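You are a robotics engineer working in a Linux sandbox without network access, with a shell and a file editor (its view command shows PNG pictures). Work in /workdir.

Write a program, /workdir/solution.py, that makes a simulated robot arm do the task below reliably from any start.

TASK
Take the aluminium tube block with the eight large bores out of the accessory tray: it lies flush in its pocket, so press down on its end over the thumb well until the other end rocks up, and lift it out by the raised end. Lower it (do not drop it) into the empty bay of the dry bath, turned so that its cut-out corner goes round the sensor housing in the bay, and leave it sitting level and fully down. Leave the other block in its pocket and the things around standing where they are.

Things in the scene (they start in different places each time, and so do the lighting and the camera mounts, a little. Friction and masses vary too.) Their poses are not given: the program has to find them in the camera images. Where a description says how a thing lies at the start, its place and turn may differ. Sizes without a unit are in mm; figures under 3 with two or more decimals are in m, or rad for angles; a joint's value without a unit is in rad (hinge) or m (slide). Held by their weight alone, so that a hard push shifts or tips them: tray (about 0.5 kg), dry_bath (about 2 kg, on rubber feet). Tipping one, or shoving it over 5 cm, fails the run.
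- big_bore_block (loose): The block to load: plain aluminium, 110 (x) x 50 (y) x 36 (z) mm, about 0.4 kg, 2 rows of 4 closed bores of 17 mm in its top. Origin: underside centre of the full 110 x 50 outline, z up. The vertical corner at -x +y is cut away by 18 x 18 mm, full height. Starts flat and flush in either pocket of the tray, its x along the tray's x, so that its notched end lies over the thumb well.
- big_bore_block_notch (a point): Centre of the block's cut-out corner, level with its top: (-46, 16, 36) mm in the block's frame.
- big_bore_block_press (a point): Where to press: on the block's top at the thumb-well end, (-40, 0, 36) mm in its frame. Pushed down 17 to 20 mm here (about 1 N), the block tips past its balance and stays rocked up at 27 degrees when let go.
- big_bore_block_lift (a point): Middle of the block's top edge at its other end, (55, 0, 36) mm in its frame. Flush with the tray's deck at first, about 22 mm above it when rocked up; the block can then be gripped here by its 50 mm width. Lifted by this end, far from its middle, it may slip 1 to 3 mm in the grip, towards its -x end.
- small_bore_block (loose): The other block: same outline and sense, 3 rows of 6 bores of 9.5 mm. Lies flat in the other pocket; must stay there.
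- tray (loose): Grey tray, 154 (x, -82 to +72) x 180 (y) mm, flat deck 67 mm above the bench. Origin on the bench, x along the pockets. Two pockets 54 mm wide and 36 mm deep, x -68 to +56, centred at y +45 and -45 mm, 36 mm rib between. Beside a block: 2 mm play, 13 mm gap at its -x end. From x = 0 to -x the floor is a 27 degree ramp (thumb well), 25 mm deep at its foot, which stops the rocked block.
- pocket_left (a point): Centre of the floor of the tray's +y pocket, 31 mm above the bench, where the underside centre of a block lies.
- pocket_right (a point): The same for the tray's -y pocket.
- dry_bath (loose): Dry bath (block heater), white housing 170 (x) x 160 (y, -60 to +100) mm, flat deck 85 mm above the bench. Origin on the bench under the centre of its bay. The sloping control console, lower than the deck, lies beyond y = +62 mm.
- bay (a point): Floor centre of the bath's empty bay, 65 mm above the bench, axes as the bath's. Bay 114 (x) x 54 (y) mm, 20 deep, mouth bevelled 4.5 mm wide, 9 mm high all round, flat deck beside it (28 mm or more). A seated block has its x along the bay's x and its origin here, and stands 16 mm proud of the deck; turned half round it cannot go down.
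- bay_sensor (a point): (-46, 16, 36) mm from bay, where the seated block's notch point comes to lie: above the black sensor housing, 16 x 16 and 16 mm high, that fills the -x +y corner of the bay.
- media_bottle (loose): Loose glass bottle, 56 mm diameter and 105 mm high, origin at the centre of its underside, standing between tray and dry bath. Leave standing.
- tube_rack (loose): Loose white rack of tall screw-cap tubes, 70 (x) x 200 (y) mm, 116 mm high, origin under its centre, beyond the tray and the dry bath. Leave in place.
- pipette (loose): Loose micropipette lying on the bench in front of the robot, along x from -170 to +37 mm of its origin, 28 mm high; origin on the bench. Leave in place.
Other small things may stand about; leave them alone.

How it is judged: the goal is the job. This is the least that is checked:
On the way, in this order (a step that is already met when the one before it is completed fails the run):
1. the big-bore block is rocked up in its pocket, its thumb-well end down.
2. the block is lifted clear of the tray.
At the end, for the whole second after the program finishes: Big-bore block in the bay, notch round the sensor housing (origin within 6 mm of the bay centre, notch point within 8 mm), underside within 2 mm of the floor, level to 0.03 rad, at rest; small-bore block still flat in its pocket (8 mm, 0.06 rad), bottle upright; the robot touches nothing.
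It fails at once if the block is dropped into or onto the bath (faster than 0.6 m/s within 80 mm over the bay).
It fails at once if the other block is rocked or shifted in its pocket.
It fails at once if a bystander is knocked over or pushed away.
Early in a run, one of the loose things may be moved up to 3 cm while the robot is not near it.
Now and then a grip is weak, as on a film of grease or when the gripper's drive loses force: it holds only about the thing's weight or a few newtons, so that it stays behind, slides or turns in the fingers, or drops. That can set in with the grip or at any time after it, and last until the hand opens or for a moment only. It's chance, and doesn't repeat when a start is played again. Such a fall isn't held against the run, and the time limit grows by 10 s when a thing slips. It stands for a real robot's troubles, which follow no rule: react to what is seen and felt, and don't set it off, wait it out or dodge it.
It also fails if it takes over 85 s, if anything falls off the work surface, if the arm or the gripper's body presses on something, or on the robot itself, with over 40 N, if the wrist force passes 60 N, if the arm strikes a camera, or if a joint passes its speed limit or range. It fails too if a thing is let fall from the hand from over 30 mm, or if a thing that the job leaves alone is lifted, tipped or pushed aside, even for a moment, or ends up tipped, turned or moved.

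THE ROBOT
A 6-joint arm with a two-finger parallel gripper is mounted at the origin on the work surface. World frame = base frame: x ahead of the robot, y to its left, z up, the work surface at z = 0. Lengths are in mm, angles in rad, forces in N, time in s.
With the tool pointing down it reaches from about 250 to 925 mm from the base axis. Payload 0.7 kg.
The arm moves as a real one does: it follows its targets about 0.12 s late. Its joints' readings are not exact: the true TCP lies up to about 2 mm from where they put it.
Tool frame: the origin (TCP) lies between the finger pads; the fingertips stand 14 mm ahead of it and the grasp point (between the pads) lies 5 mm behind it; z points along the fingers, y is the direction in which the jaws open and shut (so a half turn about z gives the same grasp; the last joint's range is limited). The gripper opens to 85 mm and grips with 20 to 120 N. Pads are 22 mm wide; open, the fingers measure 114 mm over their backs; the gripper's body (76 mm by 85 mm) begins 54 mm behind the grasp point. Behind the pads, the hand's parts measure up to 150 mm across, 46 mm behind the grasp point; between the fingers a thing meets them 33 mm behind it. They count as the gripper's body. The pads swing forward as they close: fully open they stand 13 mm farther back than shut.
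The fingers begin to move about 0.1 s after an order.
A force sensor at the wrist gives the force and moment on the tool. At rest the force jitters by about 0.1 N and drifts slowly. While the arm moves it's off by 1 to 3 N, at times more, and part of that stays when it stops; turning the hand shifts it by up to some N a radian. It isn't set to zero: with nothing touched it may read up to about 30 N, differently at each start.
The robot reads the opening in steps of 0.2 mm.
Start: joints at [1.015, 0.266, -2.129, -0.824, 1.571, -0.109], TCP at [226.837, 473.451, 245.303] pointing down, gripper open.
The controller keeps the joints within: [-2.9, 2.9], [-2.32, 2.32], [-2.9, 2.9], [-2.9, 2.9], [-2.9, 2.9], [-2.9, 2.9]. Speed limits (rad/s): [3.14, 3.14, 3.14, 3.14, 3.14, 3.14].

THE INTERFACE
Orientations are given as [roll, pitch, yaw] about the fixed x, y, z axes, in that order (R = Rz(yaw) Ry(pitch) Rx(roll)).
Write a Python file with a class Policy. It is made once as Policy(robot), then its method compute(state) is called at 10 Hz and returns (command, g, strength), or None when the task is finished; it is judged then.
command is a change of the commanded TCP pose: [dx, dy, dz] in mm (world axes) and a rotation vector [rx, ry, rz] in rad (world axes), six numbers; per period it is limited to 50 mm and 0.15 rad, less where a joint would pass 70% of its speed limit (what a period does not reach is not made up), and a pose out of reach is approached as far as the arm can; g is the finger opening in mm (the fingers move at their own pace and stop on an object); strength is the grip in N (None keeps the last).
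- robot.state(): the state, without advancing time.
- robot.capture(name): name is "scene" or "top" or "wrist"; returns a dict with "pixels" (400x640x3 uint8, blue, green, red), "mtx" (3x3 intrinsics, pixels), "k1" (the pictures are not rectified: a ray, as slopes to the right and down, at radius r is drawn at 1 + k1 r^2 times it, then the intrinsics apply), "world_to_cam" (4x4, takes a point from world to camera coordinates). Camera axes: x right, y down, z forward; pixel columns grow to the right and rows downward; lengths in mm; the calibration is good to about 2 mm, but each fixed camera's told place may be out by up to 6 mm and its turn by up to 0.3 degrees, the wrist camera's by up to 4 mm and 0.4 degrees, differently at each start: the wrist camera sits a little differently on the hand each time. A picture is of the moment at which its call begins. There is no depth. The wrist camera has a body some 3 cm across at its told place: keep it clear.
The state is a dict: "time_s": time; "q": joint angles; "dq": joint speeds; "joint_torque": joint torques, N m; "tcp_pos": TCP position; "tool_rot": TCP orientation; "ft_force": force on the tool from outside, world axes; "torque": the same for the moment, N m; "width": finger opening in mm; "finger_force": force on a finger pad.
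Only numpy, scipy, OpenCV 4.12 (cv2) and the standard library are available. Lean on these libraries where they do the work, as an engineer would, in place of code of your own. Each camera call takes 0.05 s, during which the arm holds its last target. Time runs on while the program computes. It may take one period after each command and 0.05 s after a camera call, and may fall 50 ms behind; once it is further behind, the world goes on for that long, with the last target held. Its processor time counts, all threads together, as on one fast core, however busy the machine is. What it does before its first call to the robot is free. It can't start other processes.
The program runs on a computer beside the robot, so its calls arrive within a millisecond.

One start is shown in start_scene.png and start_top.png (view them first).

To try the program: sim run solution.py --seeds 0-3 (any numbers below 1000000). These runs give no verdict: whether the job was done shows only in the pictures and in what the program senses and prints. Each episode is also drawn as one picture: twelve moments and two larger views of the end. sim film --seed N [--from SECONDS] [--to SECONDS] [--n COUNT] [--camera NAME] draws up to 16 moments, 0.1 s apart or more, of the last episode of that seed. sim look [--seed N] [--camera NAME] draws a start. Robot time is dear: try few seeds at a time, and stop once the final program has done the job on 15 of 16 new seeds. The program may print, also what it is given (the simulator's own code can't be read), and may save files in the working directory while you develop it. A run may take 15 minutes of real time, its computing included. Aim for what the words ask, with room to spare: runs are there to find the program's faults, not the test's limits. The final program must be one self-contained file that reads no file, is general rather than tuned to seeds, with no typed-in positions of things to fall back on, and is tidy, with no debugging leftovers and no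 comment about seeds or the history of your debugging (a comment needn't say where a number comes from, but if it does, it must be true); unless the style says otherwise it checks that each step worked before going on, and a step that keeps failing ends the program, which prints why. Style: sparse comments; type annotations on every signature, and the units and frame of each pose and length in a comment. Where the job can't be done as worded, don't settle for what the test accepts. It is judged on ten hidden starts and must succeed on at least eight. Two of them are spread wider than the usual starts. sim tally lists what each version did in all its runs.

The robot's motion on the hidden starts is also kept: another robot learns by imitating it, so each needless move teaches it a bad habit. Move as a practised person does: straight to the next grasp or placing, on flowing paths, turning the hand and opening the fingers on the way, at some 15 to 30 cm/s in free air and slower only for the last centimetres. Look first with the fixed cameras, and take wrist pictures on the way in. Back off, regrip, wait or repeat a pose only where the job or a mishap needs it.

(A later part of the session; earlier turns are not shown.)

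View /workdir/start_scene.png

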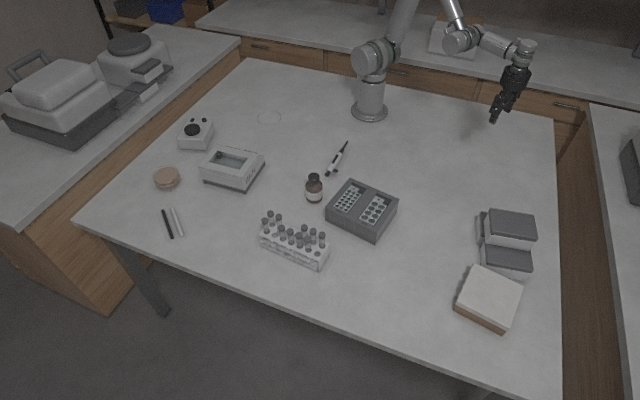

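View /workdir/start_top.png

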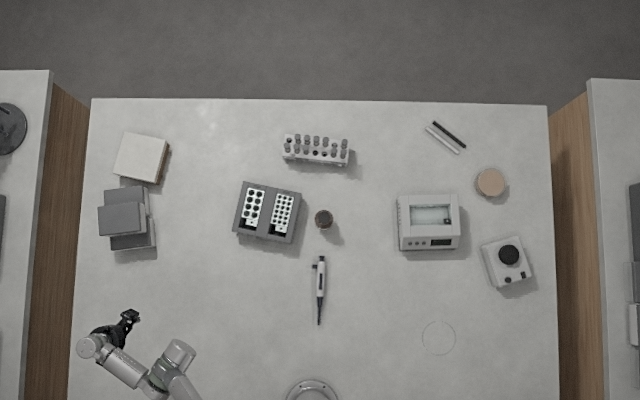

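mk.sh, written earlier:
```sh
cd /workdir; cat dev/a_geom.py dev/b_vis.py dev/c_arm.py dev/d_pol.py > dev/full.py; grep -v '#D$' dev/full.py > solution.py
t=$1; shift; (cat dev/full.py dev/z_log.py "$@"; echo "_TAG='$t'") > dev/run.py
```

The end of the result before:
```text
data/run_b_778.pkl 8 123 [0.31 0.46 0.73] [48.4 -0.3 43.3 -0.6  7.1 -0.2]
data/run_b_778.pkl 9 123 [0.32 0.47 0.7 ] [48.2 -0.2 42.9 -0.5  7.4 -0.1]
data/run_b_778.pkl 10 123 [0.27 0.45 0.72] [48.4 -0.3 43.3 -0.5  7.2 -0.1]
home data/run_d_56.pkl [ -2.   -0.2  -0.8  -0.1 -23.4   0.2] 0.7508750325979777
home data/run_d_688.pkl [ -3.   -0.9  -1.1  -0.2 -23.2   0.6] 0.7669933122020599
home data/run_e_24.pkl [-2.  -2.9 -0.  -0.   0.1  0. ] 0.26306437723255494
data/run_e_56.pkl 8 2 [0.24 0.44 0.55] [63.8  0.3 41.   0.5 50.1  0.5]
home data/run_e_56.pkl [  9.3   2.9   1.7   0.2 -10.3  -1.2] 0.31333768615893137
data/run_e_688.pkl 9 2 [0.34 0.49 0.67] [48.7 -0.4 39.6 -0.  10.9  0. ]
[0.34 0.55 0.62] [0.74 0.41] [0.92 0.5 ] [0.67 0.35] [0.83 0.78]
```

```bash
cd /workdir; python3 dev/show.py data/run_b_778.pkl 5.4 7.9 | cut -c1-5,46-; cat > dev/t9.py <<'E'
exec(open('dev/lib.py').read())
cv2.setNumThreads(1)
for f in sorted(glob.glob('data/run_[bc]*')):
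    L=load(f);P=L['pics'];v=wv(L,0);(T,s),y=max(((match(v,x,TRAY_EDGES),y) for y,x in TRAY_DRAWINGS.items()),key=lambda e:e[0][1])
    T=search_bench(wv(L,4),LOADED_TRAY_EDGES[y],T,45)[0];r=[]
    for i in(4,3):
        w=wv(L,i)
        for t in(ROCKED,0):
            g=T@pose(0,y,31,pitch=-t);b=fit(w,BLOCK_TOP_EDGES,g,(2,2,.05,.001,.001,.02))[0];r+=[agreement(w,b),misfit(b,g)]
    print(np.array(r))
ims=[]
for k,W,spot in((688,[11,14,20],(512,110)),(1702,[10,13],(520,-30)),(347,[11,14],(570,70)),(24,[11,14],(545,280)),(56,[9,12],(520,190))):
    L=load(f'data/run_e_{k}.pkl');v=wv(L,0);(T0,s),y=max(((match(v,x,TRAY_EDGES),y) for y,x in TRAY_DRAWINGS.items()),key=lambda e:e[0][1])
    T=search_bench(wv(L,5),LOADED_TRAY_EDGES[y],T0,45)[0];B=pose(*(T-T0)[:2,3])@match(wv(L,6),BATH_DRAWING,BATH_EDGES)[0];be=Bench(v,wv(L,2),T,B)
    V=[wv(L,W[1]),wv(L,W[0])];t=time.time();G=block_candidates(V[0],np.array(spot),be.floor)
    O=[(fit_lying(V[0],g),1) for g in G]+[(fit_leaning(V[0],g),.9) for g in G if g[2,2]>.9]
    print(k,[(six(b),round(s,2)) for b,s in best_of([(o,t*agreement(V[0],o)) for o,t in O],2)])
    b,s=best_of([(o,t*np.mean([agreement(v,o) for v in V])) for o,t in O])[0];b=facing(V,b);print('   ',six(b),s,time.time()-t)
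    p=Policy.__new__(Policy);p.bench=be;p.arm=Arm(L['pics'][W[1]][1]);t=time.time()
    try:
        g=p.grip=p.choose_grip(b);print('    grip',six(g@DOWN),be.risk(apply(b@g,hand_points(thickness(g)+16))),p.fits_bay(g),six(p.choose_spot()),time.time()-t)
    except Failure as x: print(x)
    ims.append(np.vstack([cv2.getRectSubPix(overlay(v,[(BLOCK_EDGES,b,(0,0,255))]),(400,400),tuple(v.project(b[:3,3])*2)) for v in V]))
cv2.imwrite('m.png',np.hstack(ims))
E
python3 -W ignore dev/t9.py
```

View /workdir/m.png

```text
5.52 F [0.0 0.0 0.0] T [0 0 0] w 46.2 0 ff 122
5.62 F [-0.0  0.1  0.0] T [ 12 -21   8] w 46.2 0 ff 122
5.72 F [1.2 0.3 1.3] T [ 105 -316   12] w 46.2 0 ff 122
5.82 F [ 1.9  0.4 -8.8] T [-11 -12  -7] w 46.2 0 ff 123
5.92 F [ 2.6  0.5 -8.1] T [ -5 -85 -22] w 46.2 0 ff 123
6.02 F [ 2.0 -0.0 -7.8] T [ -3 -67 -22] w 46.2 0 ff 123
6.12 F [ 1.9  0.0 -7.4] T [ -5 -65 -27] w 46.2 0 ff 123
6.27 F [ 2.3  0.3 -7.2] T [-24 -87   0] w 46.2 0 ff 123
6.37 F [ 2.4  0.4 -7.6] T [  -2 -110  -40] w 46.2 0 ff 123
6.47 F [ 1.8  0.1 -7.9] T [-18 -81 -28] w 46.2 0 ff 123
6.57 F [ 2.2 -0.1 -7.5] T [  25 -185  -65] w 46.2 0 ff 123
6.67 F [ 1.4  1.0 -6.1] T [  90 -127  -95] w 46.2 0 ff 114
6.77 F [ 2.2  1.8 -7.8] T [ 141 -240 -107] w 44.9 0 ff 123
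6.87 F [ 2.7  1.1 -8.0] T [ 147 -438 -138] w 44.9 0 ff 123
6.97 F [ 2.5  1.1 -7.2] T [ 162 -538 -132] w 44.9 0 ff 123
7.07 F [ 2.0  1.5 -7.6] T [ 112 -638 -100] w 44.9 0 ff 123
7.17 F [ 2.4  0.7 -8.0] T [ 130 -678  -81] w 44.9 0 ff 123
7.27 F [ 1.3  1.6 -9.1] T [ 168 -657  -20] w 44.9 0 ff 123
7.37 F [ 2.2  1.2 -7.1] T [ 179 -761   62] w 44.9 0 ff 123
7.47 F [ 1.9  0.4 -8.1] T [ 195 -700  126] w 44.9 0 ff 123
7.57 F [ 0.8  0.1 -8.6] T [ 200 -688  184] w 44.9 0 ff 123
7.67 F [ 1.5  0.8 -8.5] T [ 135 -661  273] w 44.9 0 ff 123
7.77 F [ 1.1  0.0 -8.0] T [  96 -677  341] w 44.9 0 ff 123
[0.7  1.47 0.46 2.55 0.57 3.88 0.9  2.45]
[0.82 1.13 0.47 3.   0.76 5.69 0.9  1.74]
[0.79 1.82 0.49 2.59 0.76 4.99 0.9  1.59]
[0.78 0.94 0.53 3.62 0.75 5.57 0.89 1.62]
[0.81 0.94 0.51 3.99 0.78 4.1  0.9  0.7 ]
[0.82 1.56 0.46 3.7  0.77 5.55 0.9  1.61]
[0.73 1.48 0.49 1.37 0.35 2.3  0.89 4.03]
[0.71 1.72 0.47 1.83 0.76 5.35 0.9  1.37]
[0.73 1.66 0.47 2.23 0.76 5.11 0.89 2.22]
[0.82 1.82 0.46 1.67 0.76 5.01 0.89 1.91]
[0.75 1.87 0.49 2.15 0.7  2.65 0.88 1.43]
[0.8  2.2  0.49 1.56 0.69 4.41 0.88 1.38]
[0.78 1.55 0.49 1.65 0.71 2.62 0.88 1.01]
[0.82 1.31 0.49 2.71 0.7  3.24 0.88 1.69]
688 [(array([503. ,  84.9,  24.9, -90. ,  -0. , -11.5]), 0.76), (array([510.2, 120.2,  24.9, -90. ,   0. , 168.5]), 0.76)]
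    [510.2 120.2  24.9 -90.    0.  168.5] 0.675462526506424 0.9929590225219727
    grip [   2.   -17.5   18.   -90.     0.  -180. ] 0.6684830784797668 False [730.  152.7  17.7 -45.    0.  180. ] 0.13694143295288086
1702 [(array([519.8, -19.2,  24.9,  90. ,   0. , -24. ]), 0.71), (array([505.3, -51.9,  24.9, -90. ,  -0. , -24.3]), 0.61)]
    [519.8 -19.2  24.9  90.    0.  -24. ] 0.6432678731209078 0.927994966506958
    grip [  2.   17.5  18.  -90.    0.    0. ] 0.05126748327165842 False [ 430.  -127.3   17.7   45.     0.     0. ] 0.13301372528076172
347 [(array([ 574.4,   65.4,   24.9,   90. ,    0. , -142.6]), 0.75), (array([ 552.3,   93.6,   24.9,  -90. ,   -0. , -142.8]), 0.72)]
    [ 574.    64.9   24.9   90.    -0.  -142.8] 0.7015086483723887 0.9895949363708496
the block lies where the fingers cannot get at it
24 [(array([531.4, 283.8,  66.8,   0. ,  -0. ,  18.2]), 0.87), (array([530.3, 282.5,  60.2,  -1.6,   1. ,  18.5]), 0.8)]
    [531.4 283.8  66.8   0.   -0.   18.2] 0.8840506171143232 1.130415678024292
    grip [ 2.   0.  35.5 -0.   0.   0. ] 0.0 True [550. 120.   0.   0.   0.  30.] 0.1561894416809082
56 [(array([527.2, 160.2,  26.6,   2.9,   2. , 176.9]), 0.67), (array([ 526.3,  257.4,  102.8, -180. ,    0. ,  179.2]), 0.67)]
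    [509.1 161.7  26.8  -2.5  -1.7  -3.3] 0.7157476950539724 1.0630559921264648
the block lies where the fingers cannot get at it
```

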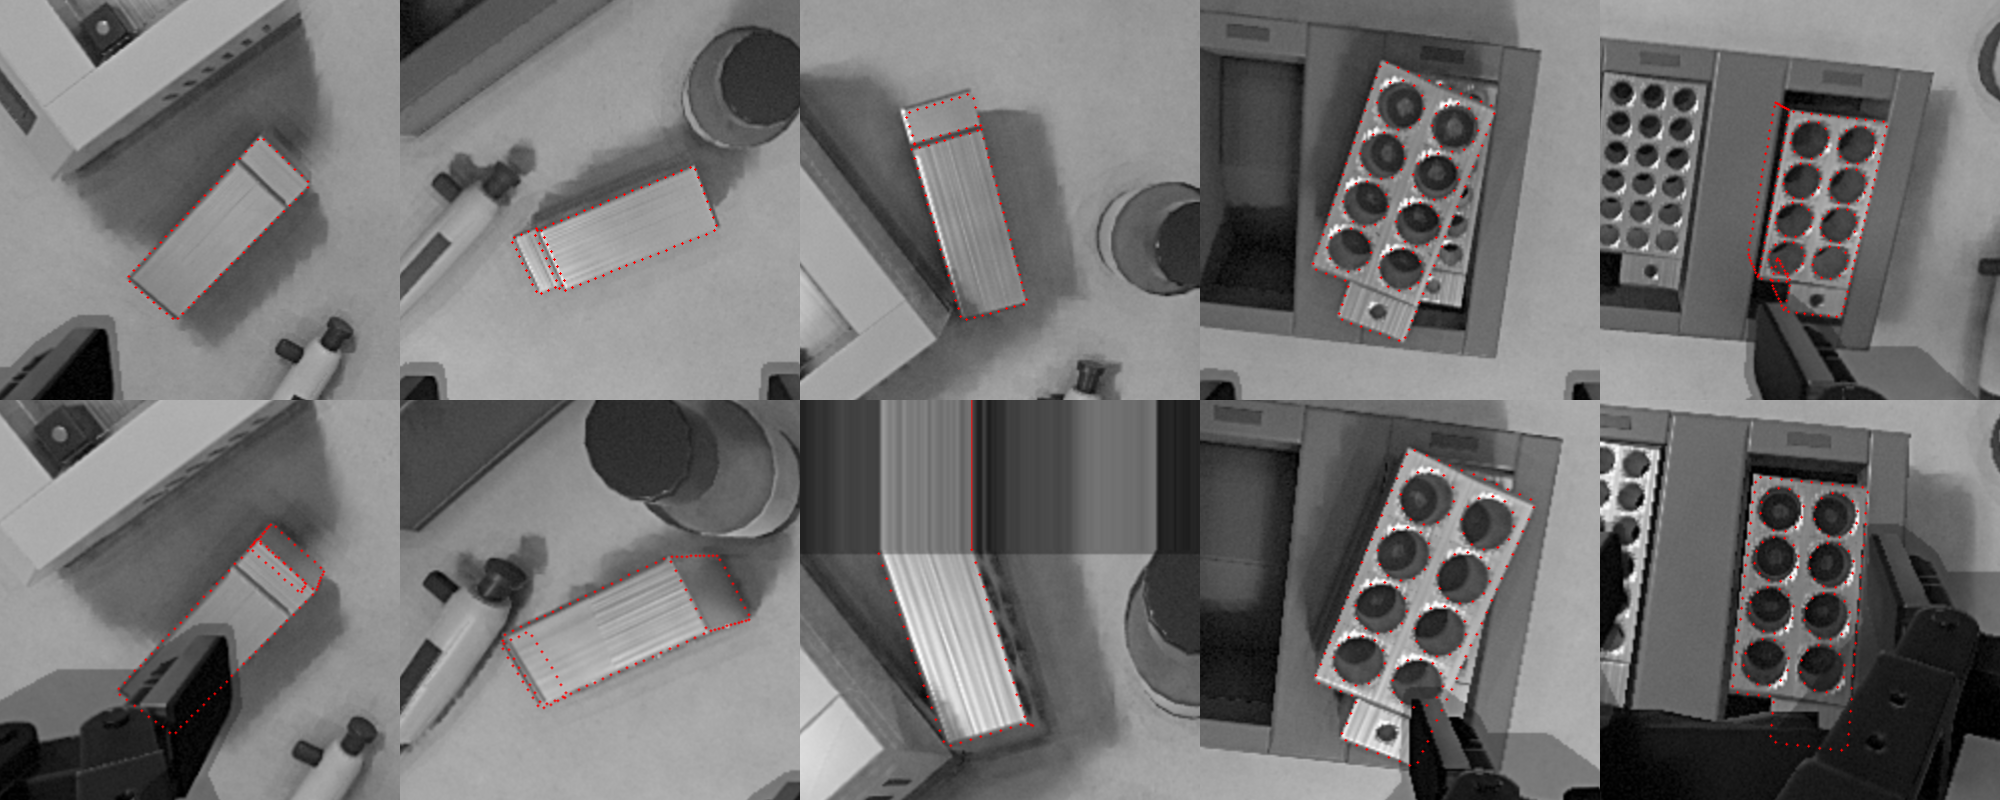

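```bash
cd /workdir; PYTHONPATH=dev python3 - <<'E'
from ed import Ed
e=Ed('dev/d_pol.py')
e.rep('if score < 0.3:','if score < 0.5:');e.rep('> score + 0.25','> score + 0.17')
e.rep('max(0.45, scores[-y] + 0.12)','max(0.58, scores[-y] + 0.12)')
e.rep('if agreement(view, block) < 0.33:','if agreement(view, block) < max(0.5, agreement(view, fit_lying(view, self.pocket()))):')
e.rep('        if score > 0.45:\n','        if score > 0.56:\n')
e.rep('''        view = self.wrist_view()
        lies =''','''        view = self.wrist_view()
        self.see_tray(view)
        lies =''')
e.between('        gripped = arm.goal','    def choose_grip','''        arm.aim(pose(*3 * self.bench.tray[:2, 0], 85) @ arm.goal, 150)
        yield from self.follow(arm.remaining() - 6)
        self.check_lift(block)

    def check_lift(self, start: Array) -> None:
        # start: the block's pose before the lift; mm, world
        try:
            self.see_grip(self.wrist_view())
        except Slip:
            if apply(self.arm.hand @ inv(self.grip) - start, BLOCK_CENTRE[None])[0, 2] < 20:
                raise Mishap("it lags behind the fingers") from None

''')
e.rep('''        self.held = arm.width, arm.squeeze

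    def fits_bay''','''        self.check_lift(block)

    def fits_bay''')
e.rep("arm.aim(pose(z=max(30, CLEAR - 30 - lowest(block))) @ arm.goal, 200)","arm.aim(pose(z=max(45, CLEAR - 20 - lowest(block))) @ arm.goal, 180)")
e.rep('(2, -22, 25, 42), (7, -4))','(2, -22, 25, -42, 42), (14, 7, -4))')
e.between('            inside = apply(inv(grip)','            if reachable(hand)','''            if lean_of(hand) > 0.85 or not is_sound(grip):
                continue
''')
e.rep('''def lowest(''','''def is_sound(grip: Array) -> bool:
    """Whether at a TCP pose (mm, block frame) both pads lie well on the block and the palm clears it."""
    for side in (1, -1):
        x, y, z = apply(grip, box(range(-10, 11, 2), (side * (thickness(grip) / 2 - 1),), range(-26, 11, 2))).T
        solid = (np.abs(x) < 55) & (np.abs(y) < 25) & (np.abs(z - 18) < 18) & ((x > -37) | (y < 7))
        if 4 * solid.sum() < 200:  # mm^2
            return False
    block = apply(inv(grip), BLOCK_EDGES[:, :3])  # mm, tool frame
    return not np.any((np.abs(block[:, 0]) < 40) & (block[:, 2] < -34))


def lowest(''')
e.between('        for attempt in range(5):','        else:\n            raise Failure("the block could not be placed','''        for attempt in range(6):
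            try:
                block = self.seat()
                load = arm.hand @ inv(self.grip)  # pose: mm, world
                if self.is_seated(load):
                    break
                if not self.fits_bay(self.grip):
                    yield from self.steady(attempt > 0)
                    block = self.choose_spot()
                    yield from self.carry(block)
                    yield from self.set_down(block)
                    break
                if not (attempt and self.bath_seen and misfit(load, block) < 36):
                    yield from self.carry(block)
                    yield from self.line_up()
                yield from self.insert()
                block = self.seat()
                break
            except Slip as slip:
                print(f"Placing the block anew: {slip}.")
''')
e.rep('''                    yield from self.steady(attempt > 0)
''','''                    if attempt:
                        arm.halt()
                        yield from self.follow(-3)
''')
e.rep('in five tries','in six tries')
e.between('            try:\n                if norm(jolt','        return False','''            if norm(jolt[:3]) > 16 and norm(arm.force - start) > 16:
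                arm.halt()
                raise (Slip if self.held else Mishap)("the hand ran into something")
            if self.held and (abs(arm.width - self.held[0]) > 0.7 or abs(arm.squeeze - self.held[1]) > 5
                              or norm(np.diff(self.felt, 2, axis=0)[0, 3:]) > 0.4 and touch == np.inf):
                self.see_grip(self.wrist_view())
''')
e.between('        load = arm.goal @ inv(self.grip)\n        above','        yield from self.follow(4)','''        above = pose(z=CLEAR - lowest(block)) @ block @ self.grip
        if arm.goal[2, 3] < arm.hand[2, 3] - 8:
            arm.halt()
        # A slanting load gains the rest of its height as it is levelled.
        height = 88 if lean_of(arm.goal) > lean_of(above) + 0.35 else CLEAR - 5  # mm, world
        if lowest(arm.goal @ inv(self.grip)) < height:
            arm.aim(pose(z=height - lowest(arm.goal @ inv(self.grip))) @ arm.goal, 200, 3)
''')
e.rep('    def insert(self) -> Steps:\n','    def line_up(self) -> Steps:\n        """Come down to just above the bay\'s mouth, looking at both block and bath on the way."""\n')
e.between('        free = arm.force','        if not touched and arm.force','''        arm.aim(pose(z=23) @ self.seat() @ self.grip, 50, 3)
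        yield from self.follow(2)

    def insert(self) -> Steps:
        """Lower the block until the bay's floor takes its weight."""
        arm, free = self.arm, self.arm.force
        arm.aim(pose(z=-1) @ self.seat() @ self.grip, 40, 3)
        touched = yield from self.follow(-2, touch=7)
''')
e.rep('''            self.see_grip(self.wrist_view())
            yield from self.look_past_load()
            raise Slip''','''            self.see_grip(self.wrist_view())
            self.bath_seen = False
            yield from self.look_past_load()
            raise Slip''')
e.rep('''        self.felt.append(np''','''        if state["time_s"] > TIME_LIMIT:
            print("Stopped: out of time.")
            return None
        self.felt.append(np''')
e.rep('READY = ','TIME_LIMIT = 92.0  # s, including the allowance for a slip\nREADY = ')
E
cat >> dev/tamper.py <<'E'
TIME_LIMIT=48
E
echo "_PLAN={56:(1,49.93,14),688:(20,49.95,5),24:(14,49.95,5)}" > dev/plan.py
sh dev/mk.sh f dev/tamper.py dev/plan.py; python3 -W ignore dev/t9.py | grep -E 'grip|lies'; sim run dev/run.py --seeds 1,2,3,8 | grep -v -E ' (survey|tray) ' | cut -c1-200; sim tally | tail -2
```

```text
    grip [   2.   -17.5   18.   -90.     0.  -180. ] 0.6684830784797668 False [730.  152.7  17.7 -45.    0.  180. ] 0.22451567649841309
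    grip [  2.   17.5  18.  -90.    0.    0. ] 0.05126748327165842 False [ 430.  -127.3   17.7   45.     0.     0. ] 0.2073822021484375
    grip [ -28.4   23.7   18.    90.    -0.  -165. ] 26.907687720980697 False [ 616.4  309.    17.7   45.     0.  -150. ] 0.24334931373596191
    grip [ 2.   0.  35.5 -0.   0.   0. ] 0.0 True [550. 120.   0.   0.   0.  30.] 0.21638965606689453
the block lies where the fingers cannot get at it
seed 1: ran (14.46 s, 0.26 s of it while the program computed)
  peaks (forces smoothed over 0.04 s; joint_speed as a share of its limit): {'wrist_N': 6.04, 'joint_speed': 0.34}
  printed:
    3.1 pocket -45 0.76 0.46 [ 414.8 -220.1    0.5   -0.    -0.    11.5]
    5.6 rocked [-0.8  0.2 -0.   0.  -0.   0.1] 0.74
    6.3 bath top [628.4 271.4  -0.    0.    0.   83.9] 0.59 [  3.68 -11.78]
    7.3 grip [46.2 -0.2 37.5  0.1  0.8  0.1] 0.62 (47.18 93.16)
    10.1 grip [46.5 -0.  38.3  0.   1.   0.1] 0.65 (47.18 93.11)
    10.1 bath [630.8 273.2  -0.2  -0.   -0.   83.6] 0.83
    10.7 grip [46.6 -0.1 38.3 -0.1  1.1 -0. ] 0.67 (47.18 93.11)
    10.7 bath [630.7 273.3  -0.3  -0.   -0.   83.5] 0.93
    12.1 down -0.79 [-0.83 -0.62  1.3 ] False
    13.1 placed [ 2.  -0.8 -0.  -0.2 -1.   0. ] 0.86
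    The block is seated in the bay.
    log data/run_f_226.pkl
seed 2: ran (16.03 s, 0.28 s of it while the program computed)
  peaks (forces smoothed over 0.04 s; joint_speed as a share of its limit): {'wrist_N': 4.45, 'joint_speed': 0.43}
  printed:
    1.9 pocket -45 0.90 0.50 [527.3 226.9  -0.6   0.    0.    1.8]
    4.3 rocked [-1.5 -0.2 -0.   0.   0.   0.2] 0.75
    5.0 bath top [ 648.1 -157.6   -0.     0.    -0.    59.5] 0.69 [-6.21 -2.09]
    5.5 TAMPER 49.93 14
    6.0   swing [62.7 -0.2 40.7  0.1 50.2  0.1] 0.57 0.27
    6.0 grip [62.7 -0.2 40.7  0.1 50.2  0.1] 0.27 (49.85 1.66)
    Looking for the block: it lags behind the fingers.
    7.2 homes (0.89 -0.03) (0.34 -0.18)
    8.0 rocked [-0.7  0.7  0.1  0.1  7.4  0.4] 0.84
    8.6 bath top [ 646.4 -157.7   -0.     0.     0.    59.5] 0.69 [-7.86 -2.28]
    9.6 grip [45.8 -0.  41.9  0.1 -1.5 -0.2] 0.50 (46.60 92.81)
    11.5 grip [46.1 -0.2 43.3  0.2 -1.8  0.1] 0.65 (46.60 92.78)
    11.5 bath [ 647.9 -157.9   -0.4   -0.    -0.    59.7] 0.88
    12.0 grip [46.2 -0.2 43.8  0.3 -2.   0.2] 0.66 (46.60 92.76)
    12.0 bath [ 647.1 -157.    -0.5   -0.    -0.    59.2] 0.88
    13.7 down -2.21 [-0.61  0.26  2.96] False
    14.7 placed [ 2.2 -1.1 -0.2 -0.2 -0.8  0.2] 0.85
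    The block is seated in the bay.
    log data/run_f_56.pkl
seed 3: ran (35.28 s, 2.52 s of it while the program computed)
  peaks (forces smoothed over 0.04 s; joint_speed as a share of its limit): {'wrist_N': 10.98, 'joint_speed': 0.53}
  printed:
    2.8 pocket 45 0.46 0.91 [ 566.5 -172.5   -1.3   -0.     0.    -2.4]
    5.3 rocked [-1.3 -0.4 -0.   0.  -0.   0.1] 0.74
    6.0 bath top [606.9 227.7  -0.    0.    0.   67.1] 0.61 [-0.74  3.41]
    7.0 grip [46.  -0.1 36.3  0.1  1.   0. ] 0.56 (47.37 93.08)
    8.4 TAMPER 49.95 5
    8.6   swing [48.2 -0.3 38.8 -0.1 11.   0.2] 0.65 0.41
    8.6 grip [48.2 -0.3 38.8 -0.1 11.   0.2] 0.41 (50.04 1.72)
    Placing the block anew: it moved in the fingers.
    Looking for the block: it slipped out of the fingers.
    9.9 homes (0.00 0.27) (0.00 -13.00)
    10.8 new [542  88   0] 1.07
    10.8 new [394  12   0] 0.59
    10.8 new [578 -16   0] 0.54
    11.8 inspect [542  88   0] [549.7  51.1  24.9 -90.    0.  -64.3] 0.73
    13.9 inspect2 [582.2  66.6  24.9 -90.   -0.  115.7] 0.71 [582.2  66.6  24.9 -90.   -0.  115.7]
    13.9 choose [ -2.5 -16.9  18.   90.    0.  -15. ] -13.57
    15.9 closer [581.9  65.9  24.7 -90.   -0.  115.7] 0.75
    18.0 grip [ -2.4 -20.8  17.2  90.1  -0.2 -15.2] 0.60 (34.19 90.62)
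    18.0 spot ([736.4 151.   17.7 -45.    0.  150. ] -2.80)
    19.9 grip [ -2.9 -23.9  16.8  90.1   0.2 -15.3] 0.63 (34.19 90.70)
    24.7 inspect [736.36 151.02  17.68] [740.5 158.3  -0.1  -0.    0.  148.9] 0.85
    24.7 choose [ 2.   0.  35.5 -0.   0.   0. ] -0.49
    26.6 closer [740.1 158.7  -0.3  -0.   -0.  148.8] 0.88
    28.8 grip [ 2.4 -0.1 37.6 -0.2  0.3 -0.1] 0.79 (47.37 93.12)
    30.8 grip [ 2.7 -0.2 38.4 -0.2  0.6 -0. ] 0.77 (47.37 93.11)
    30.8 bath [608.  229.4  -0.6  -0.   -0.   67. ] 0.87
    31.4 grip [ 2.7 -0.2 38.7 -0.3  1.   0.1] 0.76 (47.37 93.11)
    31.4 bath [607.8 229.6  -0.3   0.    0.   66.8] 0.82
    32.9 down -1.29 [-0.55 -0.56  3.3 ] False
    33.9 placed [ 0.4 -0.7 -0.5 -0.   0.5 -0.1] 0.90
    The block is seated in the bay.
    log data/run_f_688.pkl
seed 8: ran (20.27 s, 1.27 s of it while the program computed)
  peaks (forces smoothed over 0.04 s; joint_speed as a share of its limit): {'wrist_N': 10.19, 'joint_speed': 0.51}
  printed:
    1.4 pocket 45 0.45 0.90 [517.4 312.3  -0.3   0.   -0.   33. ]
    3.9 rocked [-1.  -0.6 -0.   0.  -0.   0.5] 0.79
    4.5 bath top [ 475.3 -116.2   -0.     0.    -0.    81.2] 0.52 [-2.31  2.49]
    5.5 grip [46.5  0.2 37.1  0.   0.6  0.1] 0.72 (47.37 92.97)
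    6.4 TAMPER 49.95 5
    6.6 grip [44.6  1.  35.7 -0.1  3.6 -0.1] 0.61 (50.04 1.50)
    Looking for the block: it slipped out of the fingers.
    7.9 homes (0.21 0.00) (0.17 -1.75)
    8.8 new [470 176   0] 1.17
    8.8 new [546 260   0] 0.94
    8.8 new [366 140   0] 0.46
    9.7 inspect [470 176   0] [422.  151.4  -0.1   0.   -0.    5. ] 0.88
    9.7 choose [42.   0.  35.5 -0.   0.   0. ] -13.73
    12.0 closer [421.8 151.4  -0.4   0.   -0.    5. ] 0.81
    14.2 grip [41.6  0.3 36.7 -0.   0.4 -0.1] 0.56 (47.37 93.09)
    16.1 grip [42.  -0.1 37.   0.2  0.9  0.4] 0.74 (47.37 93.11)
    16.1 bath [ 478.3 -117.1   -0.2   -0.    -0.    81.2] 0.84
    16.7 grip [42.1 -0.2 37.2  0.3  1.   0.4] 0.71 (47.37 93.10)
    16.7 bath [ 477.6 -116.5   -0.2   -0.    -0.    80.8] 0.87
    17.9 down -0.22 [-0.49 -0.18  1.72] False
    18.9 placed [ 0.7 -1.   0.3 -0.1 -1.2  0.3] 0.88
    The block is seated in the bay.
    log data/run_f_24.pkl
seed 1 drawn, picture: /workdir/pics/film_40_1.png
seed 2 drawn, picture: /workdir/pics/film_40_2.png
seed 3 drawn, picture: /workdir/pics/film_40_3.png
seed 8 drawn, picture: /workdir/pics/film_40_8.png
4 run
version 9, dev/run.py: 4 runs, on seeds 1-3,8; peak wrist force 11 N, highest fall 26 mm, largest shift of a thing to be left alone 27 mm
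The program as it stands hasn't run.
```

View /workdir/pics/film_40_3.png

View /workdir/pics/film_40_8.png

```bash
cd /workdir; python3 dev/show.py data/run_f_226.pkl 2.8 14 | cut -c1-66,85-; python3 dev/show.py data/run_f_688.pkl 20 23.5 | cut -c1-110
```

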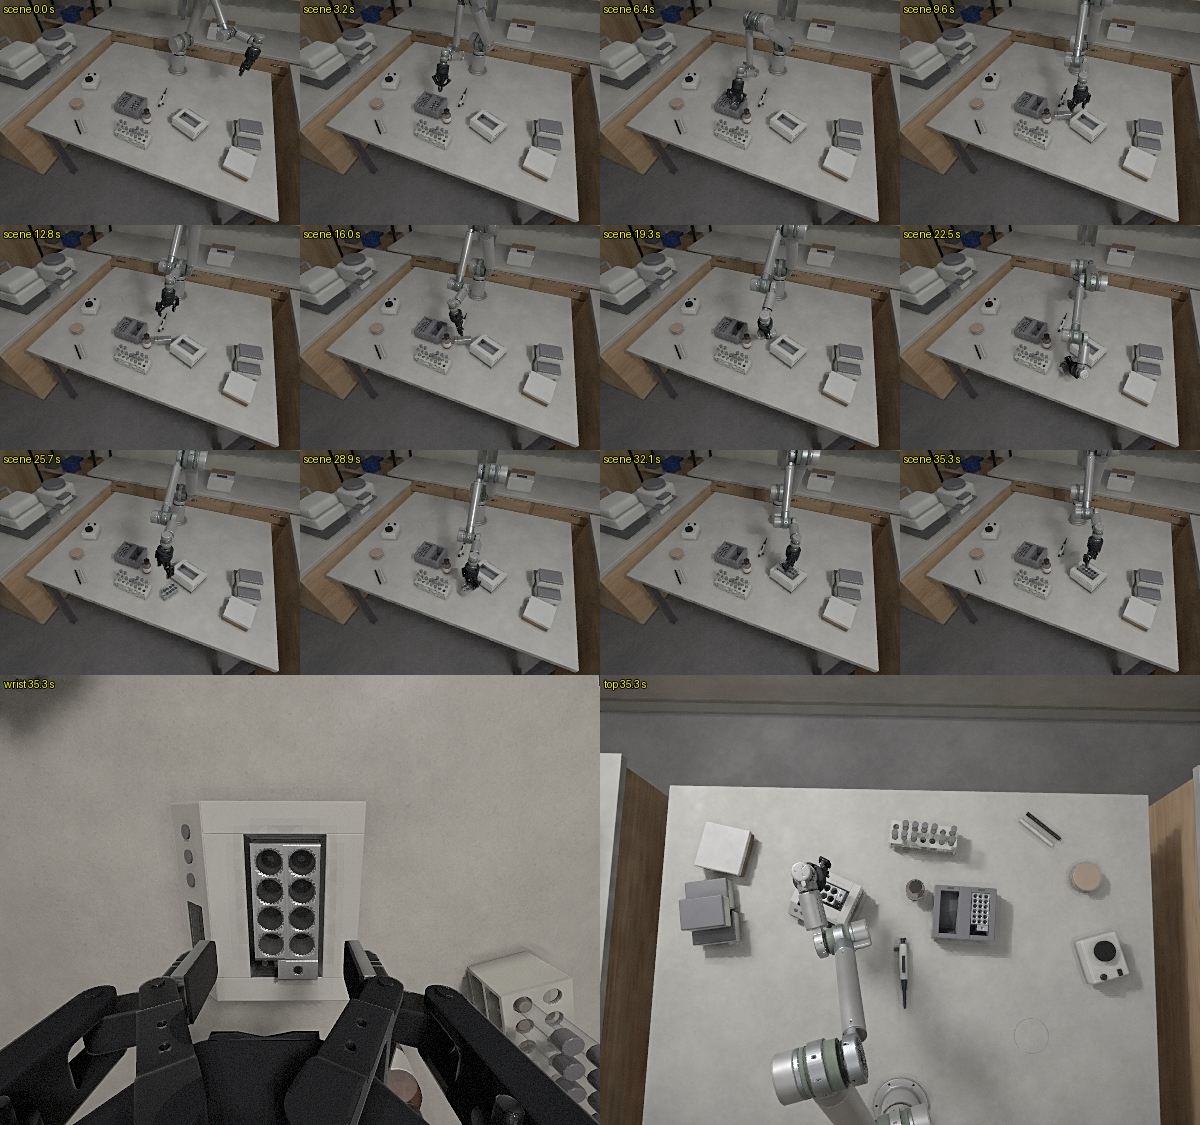

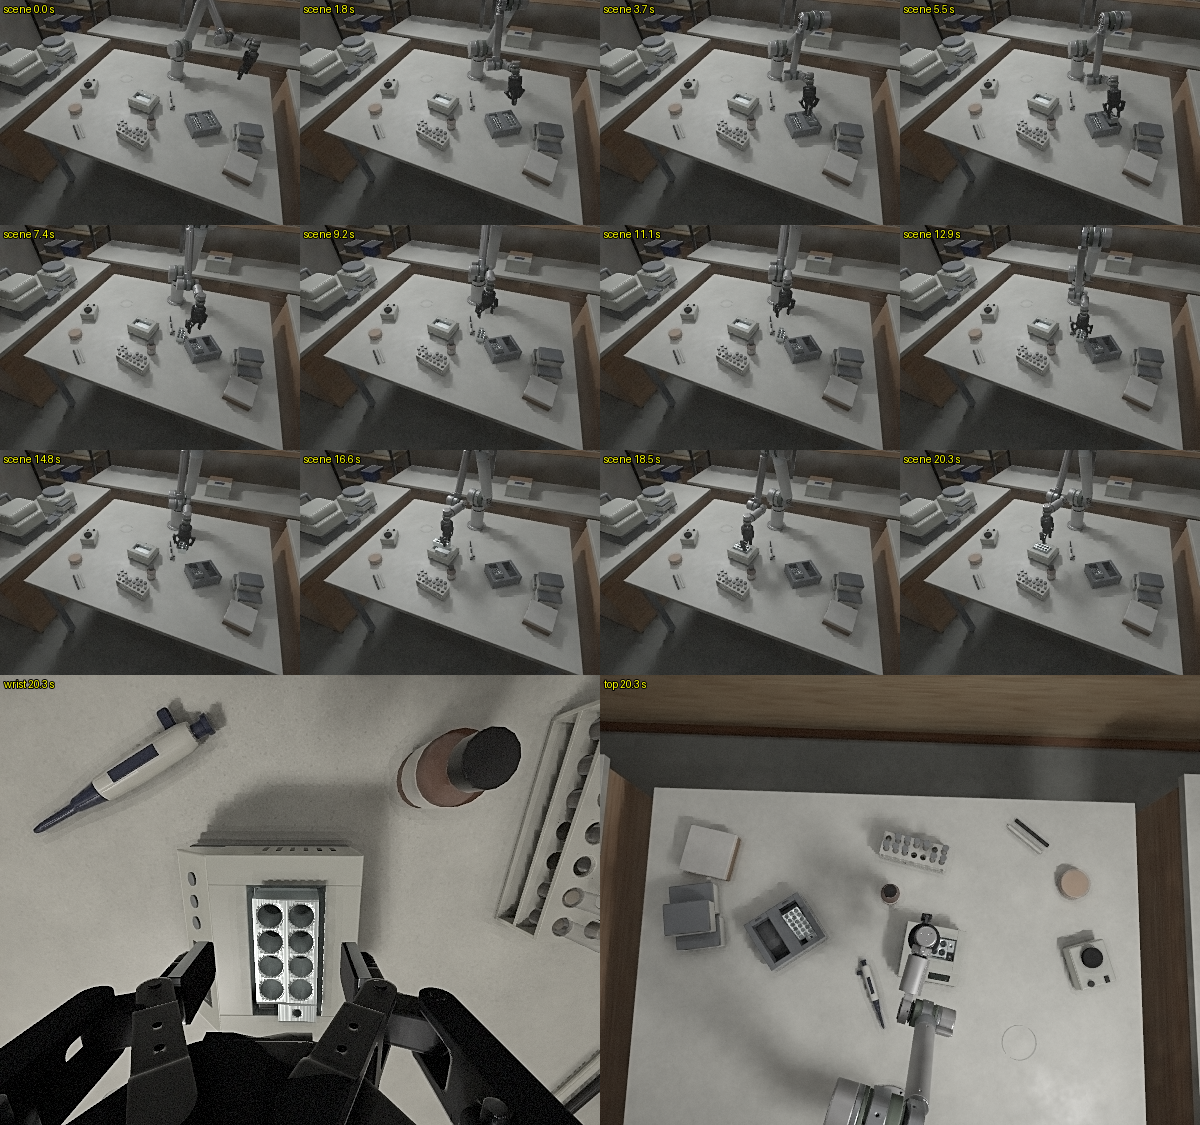

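```text
2.83 [358.5 -95.8 187.4] [ 373.4 -154.7  179.8] F [0.0 0.0 0.0] T  0
2.93 [ 365.1 -122.0  185.3] [ 379.5 -180.8  177.0] F [-0.7  0.1  0 0.0 0 ff 0
3.03 [ 371.6 -148.4  183.2] [ 385.6 -207.0  174.3] F [ 0.0 -0.2 -0] w 0.0 0 ff 0
3.13 [ 377.8 -174.5  180.6] [ 391.3 -231.2  170.3] F [-1.0  0.1  0 0.0 0 ff 0
3.36 [ 385.6 -208.0  176.1] [ 395.7 -249.6  162.3] F [-1.6  1.7 -0] w 0.0 0 ff 0
3.46 [ 390.7 -225.9  172.6] [ 398.4 -260.2  149.0] F [-0.5 -0.1  0 0.0 0 ff 0
3.56 [ 394.8 -244.2  164.5] [ 399.9 -265.0  131.6] F [-0.9 -0.6 -0] w 0.0 0 ff 0
3.66 [ 397.8 -256.5  152.3] [ 400.8 -267.6  114.6] F [-0.7 -0.4 -0] w 0.0 0 ff 0
3.76 [ 399.5 -262.8  135.9] [ 401.5 -269.5  102.1] F [-0.2  0.1 -0] w 0.0 0 ff 0
3.86 [ 400.4 -265.8  118.9] [ 400.7 -270.7   95.0] F [-0.8  0.1 -1 0.0 0 ff 0
4.01 [ 400.7 -267.7  102.4] [ 397.2 -271.8   90.8] F [-0.9  0.5 -1 0.0 0 ff 0
4.11 [ 400.5 -269.6   97.4] [ 393.0 -272.8   87.3] F [-0.2  0.5 -0 0.0 0 ff 0
4.21 [ 398.9 -272.3   93.1] [ 389.7 -273.5   83.9] F [-0.4  0.0 -0] w 0.0 0 ff 0
4.31 [ 395.4 -274.2   89.5] [ 387.1 -274.0   80.6] F [-0.2 -0.0 -0 0.0 0 ff 0
4.41 [ 391.3 -274.4   85.6] [ 384.6 -274.5   77.2] F [-0.8  0.2  0] w 0.0 0 ff 0
4.51 [ 388.2 -274.5   82.0] [ 382.5 -275.0   73.5] F [0.6 0.2 1.1]] w 0.0 0 ff 0
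4.61 [ 385.4 -274.8   78.4] [ 380.7 -275.3   69.6] F [-1.0 -0.5  0] w 0.0 0 ff 0
4.71 [ 383.0 -275.3   74.6] [ 379.3 -275.6   66.7] F [-3.0 -1.3  1] w -0.0 0 ff 1
4.81 [ 381.1 -275.3   70.8] [ 378.8 -275.7   65.7] F [-0.6  0.2 -0 0.0 0 ff 0
4.91 [ 379.8 -275.2   67.5] [ 379.7 -275.5   69.3] F [-0.8  0.1 -0 0.0 0 ff 0
5.01 [ 379.2 -275.1   66.4] [ 382.4 -275.0   79.9] F [-0.6  0.0  0 0.0 0 ff 0
5.11 [ 379.1 -275.0   67.7] [ 386.9 -274.0   93.9] F [-0.6  0.2 -1 0.0 0 ff 0
5.21 [ 379.8 -275.1   76.3] [ 393.5 -272.5  104.3] F [-0.7  0.0 -0] w 0.0 66 ff 0
5.31 [ 382.8 -273.6   89.0] [ 402.2 -270.4  107.3] F [-1.3  0.3 -0 0.0 66 ff 0
5.41 [ 389.1 -272.7  100.2] [ 412.9 -267.7  106.5] F [-1.3 -0.2 -0 13.4 66 ff 0
5.51 [ 398.8 -271.1  105.8] [ 423.6 -265.1  105.8] F [-0.7  0.0  0 28.3 66 ff 0
5.61 [ 410.1 -268.5  107.8] [ 431.9 -263.0  103.8] F [-0.8  0.5 -0 43.2 66 ff 0
5.76 [ 423.4 -264.8  106.6] [ 437.4 -261.6   99.3] F [-1.1  0.3 -0] w 64.9 66 ff 0
5.86 [ 430.5 -263.1  104.7] [ 440.8 -260.8   93.8] F [-0.6 -0.0 -0 66.1 66 ff 0
5.96 [ 436.4 -261.6  100.4] [ 443.5 -260.2   88.4] F [-0.9  0.1 -0] w 66.1 66 ff 0
6.06 [ 440.3 -260.5   94.8] [ 445.5 -259.8   84.4] F [-0.4 -0.1 -0] w 66.1 66 ff 0
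6.16 [ 443.1 -259.8   89.5] [ 446.1 -259.7   83.1] F [-0.4  0.3 -0] w 66.1 66 ff 0
6.26 [ 445.2 -259.2   85.5] [ 446.1 -259.7   83.1] F [-0.6  0.5 -0] w 66.1 0 ff 0
6.46 [ 446.3 -259.3   83.5] [ 446.1 -259.7   83.1] F [-0.9  0.2 -0] w 66.1 0 ff 0
6.56 [ 446.3 -259.4   83.6] [ 446.1 -259.7   83.1] F [-0.6  0.0 -0] w 52.9 0 ff 0
6.66 [ 446.5 -259.5   83.9] [ 446.2 -259.7   84.3] F [-2.4  1.6  3] w 47.4 0 ff 92
6.76 [ 446.5 -259.5   84.0] [ 446.3 -259.6   89.0] F [-2.3  1.7  3] w 47.4 0 ff 92
6.86 [ 446.4 -259.5   84.0] [ 446.7 -259.6   98.4] F [-0.6 -0.3  2] w 47.4 0 ff 92
6.96 [ 445.8 -259.3   86.0] [ 447.1 -259.5  111.4] F [-1.0  0.7 -7] w 47.2 0 ff 93
7.06 [ 446.8 -259.8   95.4] [ 447.6 -259.4  125.6] F [-0.6 -0.0 -6] w 47.2 0 ff 93
7.16 [ 447.9 -260.2  108.3] [ 448.1 -259.3  139.8] F [-1.0  0.8 -5] w 47.2 0 ff 93
7.26 [ 448.3 -260.0  122.4] [ 448.7 -259.2  152.8] F [-0.7 -0.3 -5] w 47.2 0 ff 93
7.41 [ 448.2 -259.0  139.5] [ 449.8 -258.9  162.3] F [-0.7 -0.5 -5] w 47.2 0 ff 93
7.51 [ 447.4 -257.9  148.0] [ 451.4 -258.6  167.0] F [-1.2 -0.3 -5] w 47.2 0 ff 93
7.61 [ 448.4 -258.1  157.5] [ 454.2 -256.0  168.1] F [-1.1 -0.0 -5] w 47.2 0 ff 93
7.71 [ 450.0 -257.7  163.1] [ 459.0 -246.9  167.9] F [-0.9 -0.3 -4] w 47.2 0 ff 93
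7.81 [ 452.7 -254.8  165.2] [ 466.4 -229.0  167.8] F [-1.3 -0.4 -4] w 47.2 0 ff 93
7.91 [ 457.4 -246.3  165.6] [ 475.6 -204.7  167.6] F [-1.2 -1.3 -4] w 47.2 0 ff 93
8.01 [ 464.4 -230.1  165.7] [ 484.8 -178.3  167.5] F [-1.2 -0.4 -4] w 47.2 0 ff 93
8.11 [ 473.4 -207.3  165.9] [ 493.3 -152.1  167.5] F [-0.1 -0.0 -4 -6] w 47.2 0 ff 93
8.21 [ 482.8 -181.4  166.2] [ 501.3 -126.0  167.5] F [ 0.4  1.0 -5  9] w 47.2 0 ff 93
8.31 [ 491.5 -155.1  166.4] [509.1 -99.9 167.5] F [-0.2  0.9 -4.6]] w 47.2 0 ff 93
8.41 [ 499.4 -129.0  166.3] [516.9 -73.8 167.5] F [ 1.1 -0.1 -4.7]] w 47.2 0 ff 93
8.51 [ 507.1 -103.1  167.2] [524.6 -47.8 167.5] F [ 0.6  0.1 -5.4]] w 47.2 0 ff 93
8.61 [515.1 -77.3 169.1] [532.4 -21.7 167.5] F [ 0.4  0.9 -5.4] T  47.2 0 ff 93
8.71 [523.0 -51.4 170.0] [540.2   4.4 167.5] F [ 0.7 -0.1 -5.2] T  47.2 0 ff 93
8.81 [530.7 -25.4 170.0] [548.0  30.5 167.5] F [ 1.2 -0.2 -5.0] T  47.2 0 ff 93
8.91 [538.4   0.7 170.0] [555.8  56.5 167.5] F [-0.1 -0.1 -5.8] T  47.2 0 ff 93
9.01 [546.2  26.7 170.1] [563.5  82.6 167.5] F [ 0.5  0.1 -5.8] T  47.2 0 ff 93
9.11 [553.9  52.7 170.1] [571.3 108.7 167.5] F [ 0.8 -0.1 -4.9] T  47.2 0 ff 93
9.21 [561.7  78.7 170.1] [579.1 134.8 167.5] F [ 1.4  0.3 -4.2] T  47.2 0 ff 93
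9.31 [569.4 104.7 170.1] [586.9 160.9 167.5] F [ 1.5  0.5 -5.2] T  47.2 0 ff 93
9.41 [577.2 130.8 170.2] [594.7 186.9 167.5] F [ 1.2  0.8 -5.7] T  47.2 0 ff 93
9.51 [584.9 156.8 170.2] [602.4 213.0 167.5] F [ 1.1  0.5 -5.2] T  47.2 0 ff 93
9.61 [592.7 182.8 170.2] [610.2 239.1 167.5] F [ 1.1  0.8 -4.9] T  47.2 0 ff 93
9.71 [600.5 208.9 170.2] [618.0 265.2 167.5] F [ 1.8  0.8 -4.4] T  47.2 0 ff 93
9.81 [608.2 234.9 170.2] [625.1 289.1 167.5] F [ 2.4  0.1 -4.0] T  47.2 0 ff 93
9.91 [615.9 260.7 170.3] [630.3 306.4 167.5] F [ 1.8  1.0 -5.1] T  47.2 0 ff 93
10.01 [622.8 284.5 170.2] [632.9 315.1 167.5] F [ 2.3  1.8 -4.7] Tw 47.2 0 ff 93
10.11 [627.9 302.8 170.0] [633.7 317.4 165.9] F [ 2.4  2.2 -4.5] Tw 47.2 0 ff 93
10.26 [631.8 314.9 169.3] [634.1 317.8 160.4] F [ 2.2  1.4 -4.5] Tw 47.2 0 ff 93
10.36 [633.0 316.7 167.2] [634.8 318.4 150.8] F [ 2.4  1.2 -4.0] Tw 47.2 0 ff 93
10.46 [633.6 317.2 161.6] [635.5 319.0 141.2] F [ 1.9  1.0 -4.3] Tw 47.2 0 ff 93
10.56 [635.6 318.3 153.7] [635.9 319.4 135.6] F [ 1.9  0.6 -5.2] Tw 47.2 0 ff 93
10.66 [637.2 319.4 144.8] [636.0 319.5 133.0] F [ 2.0  1.0 -5.2] Tw 47.2 0 ff 93
10.81 [636.7 319.7 136.2] [636.0 319.5 130.0] F [ 1.6  1.1 -5.4] Tw 47.2 0 ff 93
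10.91 [636.8 319.9 134.3] [636.0 319.5 126.0] F [ 2.2  1.2 -4.6] Tw 47.2 0 ff 93
11.01 [636.8 320.0 131.6] [636.0 319.5 122.0] F [ 1.9  1.0 -4.7] Tw 47.2 0 ff 93
11.11 [636.5 319.9 127.6] [636.0 319.5 118.0] F [ 1.8  1.0 -4.7] Tw 47.2 0 ff 93
11.21 [636.3 319.8 123.2] [636.0 319.5 114.0] F [ 1.9  0.9 -4.7] Tw 47.2 0 ff 93
11.31 [636.3 319.8 119.1] [636.0 319.5 110.0] F [ 1.8  1.3 -4.8] Tw 47.2 0 ff 93
11.41 [636.3 319.8 115.0] [636.0 319.5 106.0] F [ 2.2  1.1 -5.3] Tw 47.2 0 ff 93
11.51 [636.2 319.8 111.0] [636.0 319.5 103.0] F [ 2.1  0.7 -5.1] Tw 47.2 0 ff 93
11.61 [636.2 319.8 107.1] [636.0 319.5 102.0] F [ 1.6  1.0 -5.1] Tw 47.2 0 ff 93
11.71 [636.1 319.7 103.9] [636.0 319.5 102.0] F [ 1.9  0.8 -5.3] Tw 47.2 0 ff 93
11.81 [636.1 319.7 102.5] [636.0 319.5 102.0] F [ 1.8  1.0 -5.3] Tw 47.2 0 ff 93
11.91 [636.2 319.8 102.5] [636.0 319.5 101.2] F [ 1.9  1.0 -4.8] Tw 47.2 0 ff 93
12.01 [636.3 319.8 102.6] [636.0 319.5 100.4] F [ 2.0  0.8 -5.0] Tw 47.2 0 ff 93
12.11 [636.4 319.9 102.2] [636.4 319.9 102.2] F [ 1.3  0.6 -3.3] Tw 47.2 66 ff 93
12.21 [636.7 320.0 102.2] [636.4 319.9 102.2] F [ 1.3  0.8 -1.3] T7.2 66 ff 94
12.31 [636.8 320.0 102.3] [636.4 319.9 103.8] F [2.1 1.0 0.4] T [ 0.4 66 ff 0
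12.41 [636.8 320.0 102.3] [636.4 319.9 110.1] F [ 1.7  0.8 -0.2] Tw 65.9 66 ff 0
12.51 [636.3 319.8 102.1] [636.4 319.9 122.6] F [1.7 1.1 0.0] T [ 6.1 66 ff 0
12.61 [634.7 319.1 105.7] [636.4 319.9 139.7] F [ 2.0  1.2 -0.5] Tw 66.1 66 ff 0
12.71 [634.3 319.0 117.6] [636.4 319.9 156.9] F [1.6 0.5 0.2] T [ 6.1 66 ff 0
12.81 [635.4 319.4 135.5] [636.4 319.9 169.4] F [2.0 1.2 0.2] T [ 6.1 66 ff 0
12.91 [635.9 319.6 153.0] [636.4 319.9 175.7] F [2.5 1.0 0.6] T [ 6.1 66 ff 0
13.01 [636.1 319.8 166.6] [636.4 319.9 177.2] F [1.9 0.4 1.2] T [ 6.1 66 ff 0
13.11 [636.4 320.0 174.5] [636.4 319.9 177.2] F [1.9 1.4 0.9] T [-6.1 66 ff 0
20.04 [737.1 152.5 174.7] [739.8 152.2 166.9] F [0.0 0.0 0.0] T [0 0 0] w 34.2 0 ff 91
20.14 [738.8 152.8 174.1] [740.0 152.4 154.6] F [ 0.1 -0.3  0.9] T [-77  79   2] w 34.2 0 ff 91
20.24 [739.6 152.7 170.3] [740.3 152.7 137.8] F [-0.5 -0.4  1.7] T [-113  175  -30] w 34.2 0 ff 91
20.34 [741.5 153.0 160.1] [740.6 153.0 119.5] F [ 0.1 -0.1  1.6] T [-88  92  26] w 34.2 0 ff 91
20.44 [741.3 152.9 143.4] [740.8 153.3 101.1] F [-0.2 -0.5  0.6] T [-33  65  -4] w 34.2 0 ff 91
20.54 [741.5 153.0 125.3] [741.1 153.6  84.3] F [ 0.6 -0.6  1.0] T [-26  50   5] w 34.2 0 ff 91
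20.64 [741.8 153.0 107.1] [741.3 153.8  72.1] F [ 0.0 -0.2  0.1] T [-37  26   5] w 34.2 0 ff 91
20.74 [742.0 153.1  90.2] [741.4 153.9  66.0] F [-0.5 -1.0  0.0] T [-20   6  19] w 34.2 0 ff 91
20.84 [741.7 153.6  76.5] [741.4 154.0  63.9] F [ 0.3 -0.6  0.1] T [18 -6 -2] w 34.2 0 ff 91
20.94 [741.5 154.0  68.4] [741.4 154.0  62.1] F [ 0.4 -0.0  0.1] T [ 7 15  7] w 34.2 0 ff 91
21.04 [741.7 154.2  65.3] [741.4 154.0  59.8] F [ 0.0 -0.0  0.2] T [-21  43   3] w 34.2 0 ff 91
21.14 [741.9 154.3  63.6] [741.4 154.0  57.5] F [ 0.3 -0.1  0.8] T [-27  44  34] w 34.2 0 ff 91
21.24 [741.9 154.3  61.4] [741.4 154.0  55.1] F [-0.0 -0.0  0.8] T [-35  51  15] w 34.2 0 ff 91
21.34 [741.7 154.3  58.7] [741.4 154.0  52.8] F [ 0.1 -0.2  0.3] T [-22  46   9] w 34.2 0 ff 91
21.44 [741.6 154.3  56.1] [741.4 154.0  50.5] F [ 0.1 -0.1  0.6] T [-43  44  21] w 34.2 0 ff 91
21.54 [741.6 154.3  53.7] [741.4 154.0  48.1] F [-0.2 -0.2  0.5] T [-11  40   5] w 34.2 0 ff 91
21.64 [741.6 154.3  51.3] [741.4 154.0  45.8] F [ 0.1 -0.2  0.6] T [-35  48   0] w 34.2 0 ff 91
21.74 [741.6 154.3  48.9] [741.4 154.0  43.5] F [ 0.4 -0.2  0.7] T [-35  32   7] w 34.2 0 ff 91
21.84 [741.6 154.3  46.6] [741.4 154.0  41.1] F [ 0.1 -0.2  0.7] T [-38  37   0] w 34.2 0 ff 91
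21.94 [741.6 154.3  44.3] [741.4 154.0  38.8] F [-0.0 -0.1  0.7] T [-21  56  13] w 34.2 0 ff 91
22.04 [741.6 154.3  41.9] [741.4 154.0  37.0] F [0.7 0.4 2.3] T [-187  315   14] w 34.2 0 ff 91
22.14 [741.8 154.3  41.7] [741.8 154.3  41.7] F [-2.2 -1.0 12.2] T [-1216  1858  -129] w 34.2 52 ff 92
22.24 [742.0 154.3  41.7] [741.8 154.3  41.7] F [-2.5 -0.7 16.2] T [-1555  2373  -176] w 34.2 52 ff 92
22.34 [741.9 154.4  41.2] [742.2 154.6  42.2] F [-0.1  0.2  3.8] T [-346  471   -6] w 47.4 52 ff 0
22.44 [741.7 154.4  41.1] [743.6 155.7  43.9] F [0.7 0.4 4.3] T [-310  422  -17] w 52.0 52 ff 1
22.54 [741.6 154.5  41.6] [746.5 158.0  47.3] F [-0.1 -0.1  4.1] T [-351  473  -21] w 52.0 52 ff 0
22.64 [743.2 155.5  43.7] [750.4 161.2  52.0] F [ 0.0 -0.2  4.0] T [-345  466  -24] w 52.0 52 ff 0
22.74 [746.2 157.9  47.3] [754.6 164.6  57.1] F [0.5 0.1 4.0] T [-350  472  -23] w 52.0 52 ff 0
22.84 [750.0 160.9  51.8] [758.9 168.1  62.2] F [ 0.1 -0.1  3.8] T [-342  476  -33] w 52.0 52 ff 0
22.94 [754.3 164.3  56.9] [762.8 171.2  66.9] F [ 0.3 -0.4  5.8] T [-455  580   25] w 52.0 52 ff 0
23.04 [758.8 167.7  62.3] [765.7 173.5  70.3] F [ 0.6 -0.1  5.1] T [-444  586    0] w 52.0 52 ff 0
23.14 [762.8 170.9  67.1] [767.1 174.2  73.2] F [ 0.3 -0.4  5.4] T [-447  563   -5] w 52.0 85 ff 0
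23.24 [765.7 173.3  69.9] [767.4 172.9  78.4] F [0.5 0.2 5.2] T [-437  559   -9] w 52.0 85 ff 0
23.34 [766.7 174.3  70.0] [767.4 169.5  87.9] F [ 0.7 -0.8  5.0] T [-462  568   26] w 64.9 85 ff 0
23.44 [766.7 175.7  70.4] [767.3 164.9 100.9] F [0.7 0.1 3.7] T [-420  513    5] w 78.7 85 ff 0
```

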